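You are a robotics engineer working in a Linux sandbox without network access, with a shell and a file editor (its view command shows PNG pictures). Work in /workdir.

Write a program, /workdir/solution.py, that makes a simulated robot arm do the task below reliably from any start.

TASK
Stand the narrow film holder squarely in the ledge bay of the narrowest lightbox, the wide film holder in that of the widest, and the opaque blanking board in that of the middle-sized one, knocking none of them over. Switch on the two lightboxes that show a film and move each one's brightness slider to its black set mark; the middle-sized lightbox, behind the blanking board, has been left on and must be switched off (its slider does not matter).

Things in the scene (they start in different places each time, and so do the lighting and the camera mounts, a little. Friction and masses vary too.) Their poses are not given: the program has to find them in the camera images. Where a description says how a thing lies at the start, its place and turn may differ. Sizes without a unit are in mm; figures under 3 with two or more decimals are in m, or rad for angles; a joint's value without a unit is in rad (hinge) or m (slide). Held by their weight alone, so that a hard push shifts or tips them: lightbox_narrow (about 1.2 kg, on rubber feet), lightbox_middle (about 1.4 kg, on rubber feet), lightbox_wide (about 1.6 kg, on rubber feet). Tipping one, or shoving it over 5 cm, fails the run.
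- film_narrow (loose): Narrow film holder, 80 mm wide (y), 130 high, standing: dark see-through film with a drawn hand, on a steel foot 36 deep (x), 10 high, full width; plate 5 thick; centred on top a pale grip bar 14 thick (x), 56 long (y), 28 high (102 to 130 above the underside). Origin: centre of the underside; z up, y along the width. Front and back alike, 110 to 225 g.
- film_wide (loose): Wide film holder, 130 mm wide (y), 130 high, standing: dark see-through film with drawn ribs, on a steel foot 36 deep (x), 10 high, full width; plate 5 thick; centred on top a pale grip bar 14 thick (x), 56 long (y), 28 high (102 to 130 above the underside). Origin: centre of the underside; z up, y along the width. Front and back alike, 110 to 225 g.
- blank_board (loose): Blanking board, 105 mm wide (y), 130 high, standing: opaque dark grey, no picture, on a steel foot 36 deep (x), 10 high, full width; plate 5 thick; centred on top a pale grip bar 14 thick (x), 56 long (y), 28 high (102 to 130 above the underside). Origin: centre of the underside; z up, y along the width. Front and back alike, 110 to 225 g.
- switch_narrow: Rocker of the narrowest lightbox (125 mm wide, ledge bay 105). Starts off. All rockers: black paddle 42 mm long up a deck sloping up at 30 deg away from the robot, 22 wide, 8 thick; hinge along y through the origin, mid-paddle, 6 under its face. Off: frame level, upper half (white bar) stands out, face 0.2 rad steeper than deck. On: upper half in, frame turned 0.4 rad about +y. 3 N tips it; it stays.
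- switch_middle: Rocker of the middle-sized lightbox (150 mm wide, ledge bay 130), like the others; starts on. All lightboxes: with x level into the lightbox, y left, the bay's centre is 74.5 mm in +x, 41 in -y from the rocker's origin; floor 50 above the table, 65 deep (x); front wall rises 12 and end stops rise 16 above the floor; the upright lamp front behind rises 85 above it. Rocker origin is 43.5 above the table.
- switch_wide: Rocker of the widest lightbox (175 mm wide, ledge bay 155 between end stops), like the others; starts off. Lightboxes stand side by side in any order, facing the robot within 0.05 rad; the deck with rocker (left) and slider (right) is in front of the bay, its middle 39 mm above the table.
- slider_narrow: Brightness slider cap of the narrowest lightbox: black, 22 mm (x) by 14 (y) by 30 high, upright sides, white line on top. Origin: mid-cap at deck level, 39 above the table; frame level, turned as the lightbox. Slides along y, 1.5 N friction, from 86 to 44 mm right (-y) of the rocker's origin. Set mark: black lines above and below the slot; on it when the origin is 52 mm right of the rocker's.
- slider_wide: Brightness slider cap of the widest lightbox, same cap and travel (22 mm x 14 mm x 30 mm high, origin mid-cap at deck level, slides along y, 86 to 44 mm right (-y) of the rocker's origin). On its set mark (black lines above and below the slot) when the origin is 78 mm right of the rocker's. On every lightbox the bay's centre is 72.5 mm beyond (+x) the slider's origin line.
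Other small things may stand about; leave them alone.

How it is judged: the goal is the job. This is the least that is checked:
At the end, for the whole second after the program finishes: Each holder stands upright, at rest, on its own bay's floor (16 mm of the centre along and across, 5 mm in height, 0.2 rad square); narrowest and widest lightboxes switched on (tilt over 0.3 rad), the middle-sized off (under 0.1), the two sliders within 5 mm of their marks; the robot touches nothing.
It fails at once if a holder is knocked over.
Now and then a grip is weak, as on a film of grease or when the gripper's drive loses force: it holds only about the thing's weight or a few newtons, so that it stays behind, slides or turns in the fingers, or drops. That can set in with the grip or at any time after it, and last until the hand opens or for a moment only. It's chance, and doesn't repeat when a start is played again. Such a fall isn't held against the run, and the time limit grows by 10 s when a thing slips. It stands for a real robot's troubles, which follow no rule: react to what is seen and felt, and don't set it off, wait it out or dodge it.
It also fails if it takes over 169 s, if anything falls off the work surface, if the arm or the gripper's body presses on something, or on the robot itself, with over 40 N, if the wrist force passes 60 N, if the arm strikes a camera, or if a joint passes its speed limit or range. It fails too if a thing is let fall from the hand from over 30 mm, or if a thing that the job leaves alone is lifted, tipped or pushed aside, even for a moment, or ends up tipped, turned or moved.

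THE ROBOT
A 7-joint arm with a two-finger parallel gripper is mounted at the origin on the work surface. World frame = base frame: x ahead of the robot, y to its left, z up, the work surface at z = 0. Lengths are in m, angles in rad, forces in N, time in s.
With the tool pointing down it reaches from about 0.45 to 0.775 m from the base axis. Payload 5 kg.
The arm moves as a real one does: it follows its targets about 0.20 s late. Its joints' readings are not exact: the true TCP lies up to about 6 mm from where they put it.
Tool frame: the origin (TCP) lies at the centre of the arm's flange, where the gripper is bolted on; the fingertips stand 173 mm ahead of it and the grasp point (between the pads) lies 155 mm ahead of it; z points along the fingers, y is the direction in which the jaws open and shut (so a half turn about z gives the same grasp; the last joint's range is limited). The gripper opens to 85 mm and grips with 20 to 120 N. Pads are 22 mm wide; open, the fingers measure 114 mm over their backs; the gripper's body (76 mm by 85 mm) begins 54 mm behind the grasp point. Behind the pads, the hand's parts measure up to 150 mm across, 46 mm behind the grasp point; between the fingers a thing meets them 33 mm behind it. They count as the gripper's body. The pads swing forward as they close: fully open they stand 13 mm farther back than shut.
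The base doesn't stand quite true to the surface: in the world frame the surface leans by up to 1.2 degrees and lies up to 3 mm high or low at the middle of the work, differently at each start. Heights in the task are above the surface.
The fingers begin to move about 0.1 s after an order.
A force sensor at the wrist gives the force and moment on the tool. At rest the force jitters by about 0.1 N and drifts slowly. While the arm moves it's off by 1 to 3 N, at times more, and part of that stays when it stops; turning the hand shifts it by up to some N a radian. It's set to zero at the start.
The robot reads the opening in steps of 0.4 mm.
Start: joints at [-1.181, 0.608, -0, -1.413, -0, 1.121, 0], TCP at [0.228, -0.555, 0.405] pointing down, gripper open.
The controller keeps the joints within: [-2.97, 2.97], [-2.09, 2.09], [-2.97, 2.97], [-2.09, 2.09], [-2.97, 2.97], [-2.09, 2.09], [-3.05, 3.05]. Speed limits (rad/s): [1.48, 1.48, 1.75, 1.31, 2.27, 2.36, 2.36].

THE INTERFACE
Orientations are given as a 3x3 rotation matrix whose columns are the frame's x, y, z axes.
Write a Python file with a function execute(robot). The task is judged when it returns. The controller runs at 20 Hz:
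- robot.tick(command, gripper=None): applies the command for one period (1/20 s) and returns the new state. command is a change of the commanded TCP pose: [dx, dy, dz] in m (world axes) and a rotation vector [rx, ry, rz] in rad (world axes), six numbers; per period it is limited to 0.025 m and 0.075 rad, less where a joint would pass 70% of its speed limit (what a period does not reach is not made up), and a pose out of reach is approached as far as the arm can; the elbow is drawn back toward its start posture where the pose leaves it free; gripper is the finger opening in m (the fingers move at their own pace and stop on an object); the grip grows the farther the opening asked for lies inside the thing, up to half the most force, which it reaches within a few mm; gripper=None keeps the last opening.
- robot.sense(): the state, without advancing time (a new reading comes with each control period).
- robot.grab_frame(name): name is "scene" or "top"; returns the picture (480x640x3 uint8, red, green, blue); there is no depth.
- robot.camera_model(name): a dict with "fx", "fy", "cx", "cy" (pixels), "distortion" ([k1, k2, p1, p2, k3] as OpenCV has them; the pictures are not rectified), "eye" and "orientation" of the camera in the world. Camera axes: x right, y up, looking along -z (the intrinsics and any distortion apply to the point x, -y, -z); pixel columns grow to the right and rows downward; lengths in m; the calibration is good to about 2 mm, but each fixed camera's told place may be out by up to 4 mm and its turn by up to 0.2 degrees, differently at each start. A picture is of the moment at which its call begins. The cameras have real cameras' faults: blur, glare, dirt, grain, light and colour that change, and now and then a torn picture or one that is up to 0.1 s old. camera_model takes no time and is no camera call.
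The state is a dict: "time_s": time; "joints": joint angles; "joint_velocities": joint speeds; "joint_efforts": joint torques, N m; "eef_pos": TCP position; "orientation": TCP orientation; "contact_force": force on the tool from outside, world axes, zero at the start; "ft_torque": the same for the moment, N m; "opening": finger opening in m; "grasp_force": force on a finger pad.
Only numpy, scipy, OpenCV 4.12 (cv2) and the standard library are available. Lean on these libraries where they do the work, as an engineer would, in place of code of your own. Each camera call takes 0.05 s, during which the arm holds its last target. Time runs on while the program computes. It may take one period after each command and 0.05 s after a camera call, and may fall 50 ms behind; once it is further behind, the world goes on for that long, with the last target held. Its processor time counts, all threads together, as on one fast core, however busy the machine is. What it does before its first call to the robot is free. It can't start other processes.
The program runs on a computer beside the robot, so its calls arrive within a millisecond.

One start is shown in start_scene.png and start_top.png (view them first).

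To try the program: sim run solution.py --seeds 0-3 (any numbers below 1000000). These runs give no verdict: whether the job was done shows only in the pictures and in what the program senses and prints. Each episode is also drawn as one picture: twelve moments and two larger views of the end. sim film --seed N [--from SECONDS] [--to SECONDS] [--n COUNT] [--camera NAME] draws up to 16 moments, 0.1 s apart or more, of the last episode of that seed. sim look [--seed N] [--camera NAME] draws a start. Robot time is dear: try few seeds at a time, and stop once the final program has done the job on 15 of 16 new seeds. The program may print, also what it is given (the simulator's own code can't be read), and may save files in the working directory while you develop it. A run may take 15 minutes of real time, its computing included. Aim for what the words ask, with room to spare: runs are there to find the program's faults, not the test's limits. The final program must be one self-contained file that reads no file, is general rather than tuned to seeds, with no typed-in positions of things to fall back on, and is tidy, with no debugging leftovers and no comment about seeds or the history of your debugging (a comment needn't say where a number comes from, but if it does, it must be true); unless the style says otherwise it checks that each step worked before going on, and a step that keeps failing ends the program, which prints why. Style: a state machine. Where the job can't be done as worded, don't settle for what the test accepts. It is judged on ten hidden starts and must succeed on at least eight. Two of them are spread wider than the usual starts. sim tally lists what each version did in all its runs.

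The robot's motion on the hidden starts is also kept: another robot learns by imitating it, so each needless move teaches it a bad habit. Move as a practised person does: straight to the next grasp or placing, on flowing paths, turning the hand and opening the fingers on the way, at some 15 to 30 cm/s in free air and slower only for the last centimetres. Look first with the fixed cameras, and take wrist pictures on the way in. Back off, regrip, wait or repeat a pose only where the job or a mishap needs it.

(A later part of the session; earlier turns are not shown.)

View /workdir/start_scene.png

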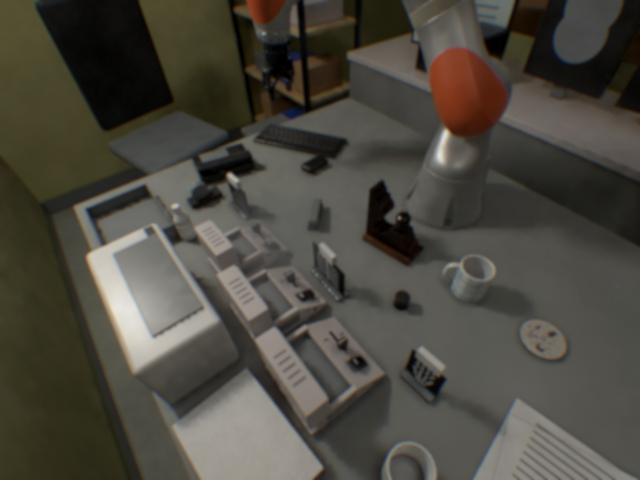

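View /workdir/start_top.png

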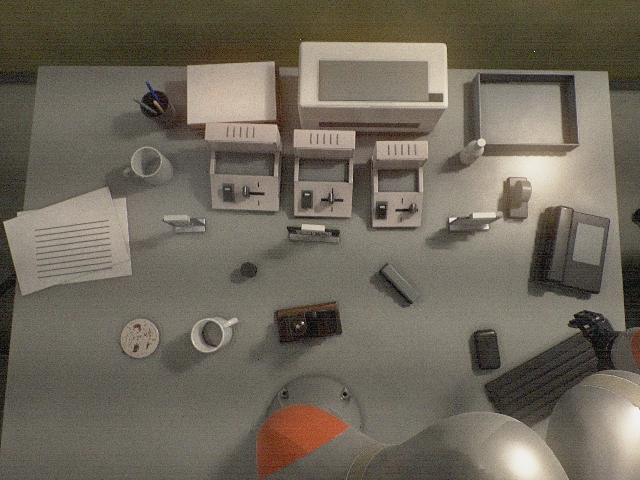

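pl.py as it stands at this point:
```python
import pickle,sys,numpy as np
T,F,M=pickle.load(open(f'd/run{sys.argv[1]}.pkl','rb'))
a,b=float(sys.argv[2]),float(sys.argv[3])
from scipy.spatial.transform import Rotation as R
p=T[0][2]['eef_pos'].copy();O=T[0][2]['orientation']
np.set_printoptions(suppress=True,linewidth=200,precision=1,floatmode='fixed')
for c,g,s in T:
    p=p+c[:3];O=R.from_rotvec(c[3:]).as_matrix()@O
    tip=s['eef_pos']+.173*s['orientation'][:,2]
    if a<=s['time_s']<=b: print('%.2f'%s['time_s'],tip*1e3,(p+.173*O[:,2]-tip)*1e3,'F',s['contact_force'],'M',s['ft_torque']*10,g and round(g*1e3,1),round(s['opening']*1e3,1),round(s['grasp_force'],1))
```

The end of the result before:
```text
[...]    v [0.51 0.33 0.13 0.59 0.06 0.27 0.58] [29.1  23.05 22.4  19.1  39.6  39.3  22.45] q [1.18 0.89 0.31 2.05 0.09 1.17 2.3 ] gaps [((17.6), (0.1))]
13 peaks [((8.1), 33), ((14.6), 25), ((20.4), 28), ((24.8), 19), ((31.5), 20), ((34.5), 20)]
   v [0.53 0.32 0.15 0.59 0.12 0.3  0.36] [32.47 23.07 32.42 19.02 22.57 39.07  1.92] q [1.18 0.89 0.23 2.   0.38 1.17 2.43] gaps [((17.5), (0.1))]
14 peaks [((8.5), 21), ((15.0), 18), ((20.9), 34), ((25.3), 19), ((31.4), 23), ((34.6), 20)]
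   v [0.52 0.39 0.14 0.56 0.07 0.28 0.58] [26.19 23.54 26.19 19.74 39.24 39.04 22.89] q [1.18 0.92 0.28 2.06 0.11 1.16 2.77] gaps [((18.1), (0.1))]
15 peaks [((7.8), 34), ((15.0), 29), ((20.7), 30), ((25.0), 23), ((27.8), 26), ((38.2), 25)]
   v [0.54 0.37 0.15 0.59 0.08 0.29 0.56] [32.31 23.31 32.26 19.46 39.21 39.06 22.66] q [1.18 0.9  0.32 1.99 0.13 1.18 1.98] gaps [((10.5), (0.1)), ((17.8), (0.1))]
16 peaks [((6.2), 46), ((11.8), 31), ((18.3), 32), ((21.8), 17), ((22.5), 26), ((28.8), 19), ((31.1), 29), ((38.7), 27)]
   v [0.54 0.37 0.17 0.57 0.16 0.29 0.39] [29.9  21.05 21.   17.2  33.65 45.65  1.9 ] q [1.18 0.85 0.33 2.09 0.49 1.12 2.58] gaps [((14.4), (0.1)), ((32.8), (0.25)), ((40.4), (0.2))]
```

```bash
cd /workdir; sed -n '/seed 16:/,/done/p' run.log | cut -c1-100; python3 pl.py 16 5.6 6.4; echo; python3 pl.py 16 29.9 31.3; echo; python3 pl.py 16 35.0 37.3| awk 'NR>8'
```

```bash
cd /workdir; sed -n '/seed 9:/,/done/p' run.log | cut -c1-100; python3 pl.py 9 36 38.2; ls pics/film*_16.png
```

```text
seed 16: ran (47.87 s, 0.87 s of it while the program computed)
  peaks (forces smoothed over 0.04 s; joint_speed as a share of its limit): {'wrist_N': 41.26, 'join
  printed:
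      0.0 s  reach narrow
      6.5 s  reach wide
     12.1 s  reach middle
     18.6 s  switch wide
     22.4 s  slide wide
     26.0 s  switch middle
     28.8 s  switch narrow
     31.1 s  switch failed: the rocker was not felt to tip
     32.8 s  narrow: off, slider at 71.5 mm, holder off centre by -1.2 and 1.2 mm, turned 0.01 rad
     32.8 s  middle: off, slider at 61.0 mm, holder off centre by -0.5 and 2.3 mm, turned -0.00 rad
     32.8 s  wide: on, slider at 78.0 mm, holder off centre by -2.6 and -0.2 mm, turned 0.00 rad
     32.8 s  slide narrow
     36.8 s  switch narrow
     40.4 s  narrow: on, slider at 60.0 mm, holder off centre by -0.5 and 1.2 mm, turned 0.01 rad
     40.4 s  middle: off, slider at 61.0 mm, holder off centre by -0.6 and 2.3 mm, turned -0.00 rad
     40.4 s  wide: on, slider at 78.0 mm, holder off centre by -2.6 and -0.2 mm, turned -0.00 rad
     40.4 s  slide narrow
     46.4 s  narrow: on, slider at 52.0 mm, holder off centre by -0.3 and 1.1 mm, turned 0.01 rad
     46.4 s  middle: off, slider at 61.0 mm, holder off centre by -0.5 and 2.3 mm, turned -0.00 rad
     46.4 s  wide: on, slider at 78.0 mm, holder off centre by -2.7 and -0.3 mm, turned -0.00 rad
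     46.4 s  the job is done
5.60 [ 532.2 -289.1  155.3] [ 0.4 -0.0 -5.2] F [-1.3 -0.2 -1.6] M [ 0.1  0.4 -0.0] None 13.7 15.4
5.65 [ 532.3 -289.1  153.7] [ 0.3 -0.0 -4.4] F [-1.3  0.1 -1.3] M [0.0 0.2 0.3] None 13.7 15.4
5.70 [ 532.4 -289.1  152.4] [ 0.2 -0.0 -3.8] F [-0.8 -0.0 -1.3] M [0.2 0.4 0.0] None 13.7 15.4
5.75 [ 532.5 -289.1  151.3] [ 0.1 -0.0 -3.5] F [-1.0  0.2 -1.0] M [-0.1  0.3  0.2] None 13.7 15.4
5.80 [ 532.5 -289.1  150.3] [ 0.1 -0.0 -3.2] F [-1.0  0.0 -1.2] M [0.1 0.5 0.1] None 13.7 15.4
5.85 [ 532.5 -289.1  149.4] [ 0.1 -0.0 -3.1] F [-1.0  0.2 -1.3] M [0.2 0.4 0.2] None 13.7 15.4
5.90 [ 532.5 -289.1  148.5] [ 0.1 -0.0 -3.0] F [-1.1  0.2 -1.2] M [ 0.2  0.3 -0.0] None 13.7 15.4
5.95 [ 532.6 -289.1  147.7] [ 0.1 -0.0 -2.9] F [-1.2  0.4 -1.2] M [0.1 0.5 0.1] None 13.7 15.4
6.00 [ 532.6 -289.1  146.9] [ 0.0 -0.0 -2.9] F [-0.9  0.8 -1.1] M [0.1 0.6 0.3] None 13.7 15.4
6.05 [ 532.6 -289.1  146.2] [ 0.0 -0.0 -2.9] F [-1.1  0.4 -1.3] M [0.1 0.6 0.1] None 13.7 15.4
6.10 [ 532.6 -289.1  145.4] [ 0.0 -0.0 -2.8] F [-0.9  0.2 -1.1] M [0.1 0.2 0.1] None 13.7 15.4
6.15 [ 532.7 -289.3  145.0] [-0.1  0.1 -3.2] F [-5.6  2.1 27.5] M [ 5.4 10.7  0.2] None 13.7 19.6
6.20 [ 532.9 -289.3  144.9] [-0.1  0.1  0.6] F [-8.9  4.1 44.5] M [ 9.8 18.7 -0.1] None 13.7 22.3
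6.25 [ 533.0 -289.4  144.9] [-0.2  0.1  0.5] F [-8.5  4.0 38.7] M [ 9.4 18.3  0.1] 45.0 13.7 21.9
6.30 [ 533.0 -289.3  145.1] [-0.2  0.1  0.4] F [-6.8  3.2 25.4] M [ 7.3 14.5 -0.0] 45.0 13.7 19.9
6.35 [ 532.9 -289.3  144.8] [-0.1  0.0  0.6] F [-1.3  0.2 -0.2] M [0.1 0.6 0.1] 45.0 19.8 0.0
6.40 [ 532.8 -289.3  144.9] [ 0.0 -0.0  0.6] F [-1.1  0.1  0.2] M [-0.0  0.3  0.4] 45.0 27.0 0.0

29.90 [481.3 -99.1  99.2] [-21.8 -52.1  -0.2] F [3.1 2.7 0.9] M [0.7 1.9 0.5] 5.0 4.9 0.0
29.95 [ 481.1 -112.5   99.3] [-21.8 -52.7  -0.3] F [3.8 2.3 1.6] M [0.7 1.8 0.3] 5.0 4.9 0.0
30.00 [ 480.8 -126.0   99.4] [-21.9 -53.1  -0.3] F [2.6 2.4 1.8] M [0.7 1.7 0.5] 5.0 4.9 0.0
30.05 [ 480.5 -139.7   99.4] [-21.9 -53.4  -0.3] F [3.3 2.3 0.5] M [0.6 1.8 0.3] 5.0 4.9 0.0
30.10 [ 480.2 -153.6   99.6] [-21.9 -53.5  -0.3] F [2.5 1.5 0.3] M [0.5 1.6 0.2] 5.0 4.9 0.0
30.15 [ 480.0 -167.4   99.7] [-22.0 -52.9  -0.3] F [ 2.2  1.6 -0.0] M [0.7 1.7 0.3] 5.0 4.9 0.0
30.20 [ 479.7 -181.3   99.8] [-21.7 -50.0  -1.0] F [1.7 0.8 0.2] M [0.5 1.6 0.4] 5.0 4.9 0.0
30.25 [ 479.4 -194.7   99.8] [-21.1 -45.0  -3.0] F [2.7 0.5 0.3] M [0.1 1.7 0.2] 5.0 4.9 0.0
30.30 [ 479.2 -207.3   99.6] [-20.2 -38.3  -5.9] F [ 3.0 -0.5  0.9] M [0.1 1.4 0.1] 5.0 4.9 0.0
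30.35 [ 479.1 -218.5   98.8] [-19.0 -30.7  -9.3] F [1.2 0.9 1.0] M [-0.2  1.7 -0.0] 5.0 4.9 0.0
30.40 [ 479.2 -227.9   97.2] [-17.6 -23.0 -13.3] F [ 1.9 -0.3  1.6] M [-0.3  1.8  0.1] 5.0 4.9 0.0
30.45 [ 479.6 -235.3   94.7] [-16.6 -15.6 -16.2] F [2.0 0.3 1.7] M [-0.2  1.6  0.2] None 4.9 0.0
30.50 [ 480.2 -240.8   91.3] [-15.9 -10.1 -17.6] F [ 1.4 -0.3  1.8] M [-0.1  1.5  0.0] None 4.9 0.0
30.55 [ 481.1 -244.4   87.2] [-15.7  -6.5 -17.8] F [2.1 0.5 1.3] M [-0.1  1.7  0.2] None 4.9 0.0
30.60 [ 482.2 -246.8   82.8] [-16.2  -4.2 -15.5] F [ 1.8 -0.4  1.3] M [0.1 1.7 0.2] None 4.9 0.0
30.65 [ 483.2 -248.3   78.6] [-16.9  -2.7 -12.2] F [2.1 0.2 0.8] M [0.2 1.5 0.4] None 4.9 0.0
30.70 [ 484.0 -249.2   75.1] [-17.6  -1.7  -9.4] F [2.6 0.6 0.2] M [0.4 1.6 0.2] None 4.9 0.0
30.75 [ 484.7 -249.8   72.3] [-18.1  -1.2  -7.4] F [2.0 1.3 0.3] M [0.5 1.7 0.2] None 4.9 0.0
30.80 [ 485.2 -250.1   70.2] [-21.3  -0.9  -6.3] F [2.2 1.3 0.6] M [0.5 1.7 0.2] None 4.9 0.0
30.85 [ 485.3 -250.4   68.6] [-24.2  -0.7  -5.7] F [2.7 0.9 0.7] M [0.4 1.3 0.2] None 4.9 0.0
30.90 [ 484.7 -250.5   67.2] [-26.3  -0.5  -5.2] F [2.2 1.5 0.8] M [0.4 1.5 0.3] None 4.9 0.0
30.95 [ 483.3 -250.7   65.9] [-27.5  -0.4  -4.7] F [2.5 1.3 0.5] M [0.5 1.5 0.3] None 4.9 0.0
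31.00 [ 481.9 -250.8   65.0] [-28.5  -0.2  -4.5] F [12.4  3.5 10.5] M [  4.6 -23.5   1.0] None 4.9 6.9
31.05 [ 480.9 -251.0   64.6] [-29.5   0.1  -4.1] F [17.9  4.4 21.8] M [  6.6 -39.3   1.4] None 4.9 12.7
31.10 [ 479.5 -251.3   64.2] [-17.2  -0.2   0.1] F [18.1  1.4 22.3] M [  0.1 -40.5   0.3] None 4.9 13.0
31.15 [ 478.4 -251.4   63.9] [-16.4  -0.1   1.5] F [10.7  0.1 14.3] M [ -2.2 -24.8   0.0] None 4.9 8.4
31.20 [ 478.7 -251.4   64.1] [-17.6  -0.1   4.5] F [6.5 0.2 6.7] M [-2.6 -9.2 -0.2] None 4.9 3.5
31.25 [ 479.1 -251.3   64.8] [-19.4  -0.2   9.2] F [ 2.3  1.4 -0.3] M [0.7 1.7 0.4] None 4.9 0.0
31.30 [ 479.3 -251.2   66.5] [-21.7  -0.3  15.1] F [ 2.7  1.4 -0.8] M [0.4 1.5 0.2] None 4.9 0.0

35.40 [ 460.3 -323.5   55.9] [-19.7  -0.1  -1.0] F [2.2 1.4 0.7] M [0.6 1.8 0.2] 38.8 42.9 0.0
35.45 [ 460.3 -323.5   55.8] [-19.7  -0.1  -1.0] F [2.2 1.6 0.8] M [0.5 1.7 0.2] 36.8 41.0 0.0
35.50 [ 460.3 -323.5   55.8] [-19.7  -0.1  -0.9] F [2.2 1.5 0.8] M [0.5 1.7 0.1] 34.8 38.8 0.0
35.55 [ 460.3 -323.5   55.7] [-19.7  -0.1  -0.9] F [2.1 1.4 0.8] M [0.6 1.6 0.2] 32.8 36.9 0.0
35.60 [ 460.3 -323.5   55.7] [-19.7  -0.1  -0.9] F [2.1 1.6 0.8] M [0.6 2.0 0.5] 30.8 35.0 0.0
35.65 [ 460.3 -323.5   55.7] [-19.7  -0.1  -0.8] F [2.2 1.6 0.8] M [0.3 1.7 0.3] 28.8 33.1 0.0
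35.70 [ 460.3 -323.5   55.7] [-19.7  -0.1  -0.8] F [2.2 1.5 0.8] M [0.5 1.8 0.1] 26.8 30.8 0.0
35.75 [ 460.4 -323.6   55.7] [-19.7  -0.0  -0.9] F [1.3 0.2 2.3] M [-2.9  2.8 -0.8] 24.8 28.9 0.7
35.80 [ 460.4 -323.7   55.7] [-19.7   0.0  -0.9] F [1.4 0.0 2.3] M [-2.7  2.4 -0.6] 13.5 27.0 0.8
35.85 [ 460.4 -323.7   55.7] [-19.8   0.1  -0.9] F [1.6 0.1 2.4] M [-2.8  2.2 -0.5] 13.5 25.1 0.8
35.90 [ 460.4 -323.8   55.8] [-19.8   0.1  -0.9] F [ 1.8 -0.1  2.3] M [-2.6  1.8 -0.5] 13.5 19.0 0.7
35.95 [ 460.4 -323.7   55.8] [-19.8   0.1  -0.9] F [1.0 0.0 4.8] M [-3.5  2.1 -0.8] 13.5 14.1 8.3
36.00 [ 460.4 -323.8   55.8] [-19.8   0.1  -0.9] F [1.0 0.3 4.3] M [-3.4  2.5 -0.9] 13.5 13.7 12.7
36.05 [ 460.4 -323.8   55.8] [-19.8   1.2  -0.9] F [0.9 0.3 4.1] M [-3.6  2.6 -1.0] None 13.7 12.7
36.10 [ 460.4 -323.7   55.8] [-19.8   4.5  -1.0] F [ 1.1 -0.2  3.7] M [-4.2  2.3 -1.0] None 13.7 12.7
36.15 [ 460.4 -323.1   55.8] [-19.8   8.3  -1.0] F [ 1.2 -0.6  3.6] M [-4.7  2.0 -0.9] None 13.7 12.6
36.20 [ 460.3 -321.7   55.7] [-19.7   9.0  -0.9] F [ 0.3 -1.1  3.0] M [-4.7  3.8 -0.9] None 13.7 12.6
36.25 [ 460.3 -319.5   55.7] [-19.7   7.4  -0.9] F [0.8 0.1 3.1] M [-4.4  3.9 -1.1] None 13.7 12.6
36.30 [ 460.3 -317.3   55.7] [-19.7   4.9  -0.8] F [0.7 0.3 2.8] M [-4.1  3.8 -0.9] None 13.7 12.7
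36.35 [ 460.3 -315.6   55.7] [-19.7   3.2  -0.8] F [1.0 0.3 2.2] M [-4.0  3.9 -1.0] None 13.7 12.6
36.40 [ 460.4 -314.5   55.7] [-19.8   2.1  -0.9] F [1.6 0.6 1.5] M [-4.2  3.3 -0.8] None 13.7 12.6
36.45 [ 460.4 -313.7   55.7] [-19.7   1.7  -0.8] F [1.7 0.2 1.3] M [-4.1  2.0 -0.7] None 13.7 12.5
36.50 [ 460.4 -313.2   55.8] [-19.7   1.5  -0.7] F [ 2.5 -0.1  0.5] M [-4.1  1.5 -1.1] None 13.7 12.5
36.55 [ 460.4 -312.8   55.8] [-19.7   1.4  -0.6] F [ 2.9  0.2 -0.8] M [-4.0  0.8 -1.0] None 13.7 12.4
36.60 [ 460.4 -312.4   55.8] [-19.7   1.0  -0.7] F [ 3.6  0.0 -2.7] M [-4.2  0.5 -1.0] None 13.7 12.3
36.65 [ 460.4 -312.0   55.8] [-19.7   0.7  -0.7] F [ 3.9  0.2 -4.0] M [-4.4  0.5 -0.9] None 13.7 12.2
36.70 [ 460.4 -311.8   55.8] [-19.7   0.4  -0.7] F [ 4.0 -0.1 -4.8] M [-4.1  0.3 -0.8] 30.0 13.7 12.1
36.75 [ 460.4 -311.6   55.8] [-19.7   0.2  -0.7] F [ 3.5  0.1 -5.0] M [-4.2  1.5 -1.0] 30.0 13.7 12.2
36.80 [ 460.4 -311.4   55.9] [-19.7   0.1  -0.7] F [2.4 1.6 0.7] M [0.6 1.7 0.4] 30.0 19.8 0.0
36.85 [ 460.4 -311.3   55.9] [-20.0  -0.0   0.3] F [2.1 1.6 0.5] M [0.6 1.6 0.4] None 27.0 0.0
36.90 [ 460.3 -311.3   56.0] [-20.8  -0.1   3.4] F [2.2 1.5 0.0] M [0.6 1.6 0.3] None 30.0 0.0
36.95 [ 460.1 -311.3   56.6] [-22.1  -0.1   8.3] F [ 2.4  1.5 -0.5] M [0.5 1.9 0.2] None 30.0 0.0
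37.00 [ 459.7 -311.2   58.2] [-23.7  -0.2  14.4] F [ 2.0  1.4 -0.8] M [0.5 1.7 0.3] None 30.0 0.0
37.05 [ 458.9 -311.2   61.0] [-25.1   0.7  20.0] F [ 2.4  1.9 -0.5] M [0.6 1.8 0.4] None 30.0 0.0
37.10 [ 457.8 -311.0   65.4] [-25.5   3.2  22.5] F [ 2.9  1.2 -0.5] M [0.2 1.6 0.4] None 30.0 0.0
37.15 [ 456.4 -310.7   71.1] [-25.1   7.0  22.0] F [2.1 0.7 0.8] M [0.1 1.7 0.3] None 30.0 0.0
37.20 [ 455.0 -309.6   77.1] [-24.1  11.6  19.6] F [2.2 0.8 1.5] M [0.0 1.7 0.1] None 30.0 0.0
37.25 [ 453.8 -307.4   82.9] [-22.7  17.2  15.8] F [2.2 0.8 1.0] M [-0.1  1.6  0.2] 5.0 30.0 0.0
37.30 [ 452.8 -303.9   88.0] [-20.9  23.8  11.1] F [1.8 0.1 1.3] M [-0.2  1.9  0.0] 5.0 30.0 0.0
```

```text
seed 9: ran (40.93 s, 0.82 s of it while the program computed)
  peaks (forces smoothed over 0.04 s; joint_speed as a share of its limit): {'wrist_N': 23.73, 'join
  printed:
      0.0 s  reach middle
      8.3 s  reach wide
     13.8 s  reach narrow
     19.9 s  slide narrow
     24.9 s  switch narrow
     27.3 s  switch middle
     30.8 s  switch wide
     34.0 s  slide wide
     39.4 s  narrow: on, slider at 53.5 mm, holder off centre by 2.1 and 3.7 mm, turned 0.01 rad
     39.4 s  middle: off, slider at 70.5 mm, holder off centre by -0.7 and -1.4 mm, turned 0.00 rad
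     39.4 s  wide: on, slider at 75.0 mm, holder off centre by -3.4 and 1.8 mm, turned -0.00 rad
     39.4 s  the job is done
36.00 [572.5 267.5  55.2] [ 0.1  0.0 -0.2] F [-1.1  1.9  0.2] M [-0.1  2.8 -0.3] 36.8 41.0 0.0
36.05 [572.6 267.5  55.1] [ 0.1  0.0 -0.1] F [-1.0  1.8  0.2] M [ 0.0  2.7 -0.1] 34.8 38.8 0.0
36.10 [572.6 267.5  55.1] [ 0.0  0.0 -0.1] F [-0.9  1.8  0.2] M [ 0.1  2.7 -0.1] 32.8 36.9 0.0
36.15 [572.6 267.5  55.1] [ 0.0  0.0 -0.0] F [-0.9  1.9  0.2] M [-0.1  2.7 -0.2] 30.8 35.0 0.0
36.20 [572.6 267.5  55.0] [ 0.0  0.0 -0.0] F [-0.9  1.8  0.2] M [ 0.1  2.7 -0.1] 28.8 33.1 0.0
36.25 [572.6 267.5  55.0] [ 0.0  0.0 -0.0] F [-0.9  1.9  0.2] M [0.1 2.9 0.0] 26.8 30.8 0.0
36.30 [572.6 267.5  55.0] [ 0.0  0.0 -0.0] F [-0.8  1.9  0.2] M [-0.1  2.7 -0.1] 24.8 28.9 0.0
36.35 [572.6 267.5  55.0] [ 0.0  0.0 -0.0] F [-1.0  1.9  0.2] M [-0.0  2.8 -0.2] 22.8 27.0 0.0
36.40 [572.6 267.5  55.0] [ 0.0  0.0 -0.0] F [-0.9  1.9  0.1] M [ 0.1  2.8 -0.1] 20.8 25.1 0.0
36.45 [572.6 267.5  55.0] [ 0.0  0.0 -0.0] F [-1.0  1.8  0.3] M [ 0.1  3.0 -0.3] 18.8 22.8 0.0
36.50 [572.6 267.7  55.0] [-0.0 -0.1 -0.0] F [-1.6  3.5  1.5] M [3.3 3.5 0.7] 16.8 20.9 0.8
36.55 [572.6 267.7  55.1] [-0.0 -0.2 -0.1] F [-1.6  3.5  1.5] M [3.1 3.3 0.7] 13.5 19.0 0.8
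36.60 [572.6 267.7  55.1] [-0.0 -0.2 -0.1] F [-1.4  3.4  1.7] M [3.2 3.0 0.7] 13.5 17.1 0.8
36.65 [572.7 267.7  55.1] [-0.0 -0.2 -0.1] F [-2.1  3.2  3.7] M [2.2 3.2 0.3] 13.5 13.7 8.4
36.70 [572.7 267.7  55.1] [-0.0 -0.2 -0.1] F [-1.9  3.2  2.9] M [2.5 3.5 0.5] 13.5 13.7 10.5
36.75 [572.7 267.7  55.1] [-0.0 -0.2 -0.1] F [-1.9  3.3  2.8] M [2.4 3.5 0.4] 13.4 13.7 10.5
36.80 [572.7 267.7  55.1] [-0.0 -0.2 -0.1] F [-2.1  3.3  2.9] M [2.3 3.4 0.3] 13.3 13.7 10.5
36.85 [572.7 267.7  55.1] [-0.0 -0.2 -0.1] F [-2.2  3.2  3.2] M [2.1 3.8 0.3] 13.2 13.7 12.3
36.90 [572.7 267.7  55.1] [-0.1 -1.3 -0.1] F [-2.1  3.4  3.3] M [2.4 3.7 0.3] None 13.7 14.1
36.95 [572.6 267.6  55.1] [-0.2 -4.6 -0.1] F [-2.1  3.8  3.3] M [3.0 3.6 0.5] None 13.7 15.9
37.00 [572.6 267.1  55.1] [-0.4 -9.0 -0.1] F [-2.1  3.9  3.5] M [3.3 3.5 0.6] None 13.7 15.9
37.05 [572.4 265.6  55.1] [ -0.4 -11.8  -0.1] F [-2.3  4.4  3.8] M [3.5 4.7 0.8] None 13.7 15.9
37.10 [572.4 263.2  55.1] [ -0.4 -10.9   0.0] F [-4.1  4.4  4.7] M [3.5 6.7 0.7] None 13.7 16.0
37.15 [572.2 260.3  55.1] [-0.3 -7.9  0.2] F [-4.9  3.7  5.5] M [3.2 8.1 0.7] None 13.7 16.1
37.20 [572.1 257.7  55.1] [-0.1 -4.9  0.3] F [-4.8  3.0  4.2] M [3.1 8.6 0.6] None 13.7 16.1
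37.25 [572.0 255.9  55.2] [-0.1 -3.1  0.2] F [-3.9  2.9  2.7] M [2.7 8.3 0.6] None 13.7 15.8
37.30 [572.0 254.7  55.2] [-0.0 -1.9  0.1] F [-2.4  3.5  1.4] M [2.6 6.1 0.6] None 13.7 15.7
37.35 [572.0 254.0  55.3] [-0.0 -1.6  0.2] F [-1.9  3.2  0.0] M [2.7 5.2 0.6] None 13.7 15.6
37.40 [571.9 253.5  55.3] [-0.0 -1.5  0.3] F [-1.0  3.3 -1.5] M [2.6 3.9 0.5] None 13.7 15.5
37.45 [571.9 253.2  55.3] [ 0.0 -1.1  0.3] F [-0.2  3.4 -3.0] M [2.5 3.4 0.3] None 13.7 15.4
37.50 [571.9 252.8  55.3] [ 0.0 -0.7  0.2] F [ 0.6  3.4 -4.6] M [2.4 2.9 0.4] None 13.7 15.3
37.55 [571.9 252.5  55.4] [ 0.1 -0.5  0.2] F [ 0.8  3.2 -5.6] M [2.2 2.3 0.3] None 13.7 15.2
37.60 [571.8 252.4  55.4] [ 0.1 -0.3  0.2] F [ 1.1  3.2 -6.3] M [2.2 2.1 0.5] 30.0 13.7 15.1
37.65 [571.8 252.3  55.4] [ 0.1 -0.2  0.2] F [ 1.5  3.3 -6.6] M [2.2 1.8 0.4] 30.0 13.7 15.1
37.70 [571.9 252.2  55.5] [ 0.1 -0.1  0.1] F [-0.8  1.9  0.0] M [ 0.1  2.5 -0.2] 30.0 19.4 0.0
37.75 [571.9 252.1  55.5] [-0.3 -0.1  1.1] F [-0.7  2.1 -0.0] M [ 0.0  2.6 -0.1] None 27.0 0.0
37.80 [571.8 252.1  55.7] [-1.1 -0.0  4.3] F [-0.5  2.0 -0.3] M [ 0.0  2.6 -0.3] None 30.0 0.0
37.85 [571.6 252.1  56.2] [-2.3 -0.1  9.1] F [-0.3  2.2 -0.8] M [ 0.0  2.7 -0.1] None 30.0 0.0
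37.90 [571.2 252.1  57.8] [-3.9  0.0 15.2] F [-0.9  1.9 -0.8] M [ 0.3  2.8 -0.3] None 30.0 0.0
37.95 [570.4 252.0  60.6] [-5.7  0.1 22.1] F [-0.3  2.0 -0.8] M [-0.1  2.8 -0.2] None 30.0 0.0
38.00 [569.2 252.0  65.2] [-7.7  0.1 29.5] F [-0.7  2.0 -1.5] M [ 0.2  2.8 -0.2] None 30.0 0.0
38.05 [567.5 252.0  71.5] [-9.3  0.2 34.7] F [ 0.0  1.7 -1.4] M [ 0.0  2.7 -0.2] None 30.0 0.0
38.10 [565.5 252.1  79.7] [-10.4   1.6  36.5] F [-1.3  1.2 -1.1] M [-0.3  2.9 -0.2] None 30.0 0.0
38.15 [563.1 252.4  88.9] [-11.7   4.5  36.3] F [-1.6  2.2 -0.5] M [-0.2  2.8 -0.2] None 30.0 0.0
38.20 [560.4 253.1  98.4] [-13.0   8.4  34.9] F [-1.1  2.3  0.3] M [-0.4  2.6 -0.4] None 30.0 0.0
pics/film_32_16.png
```

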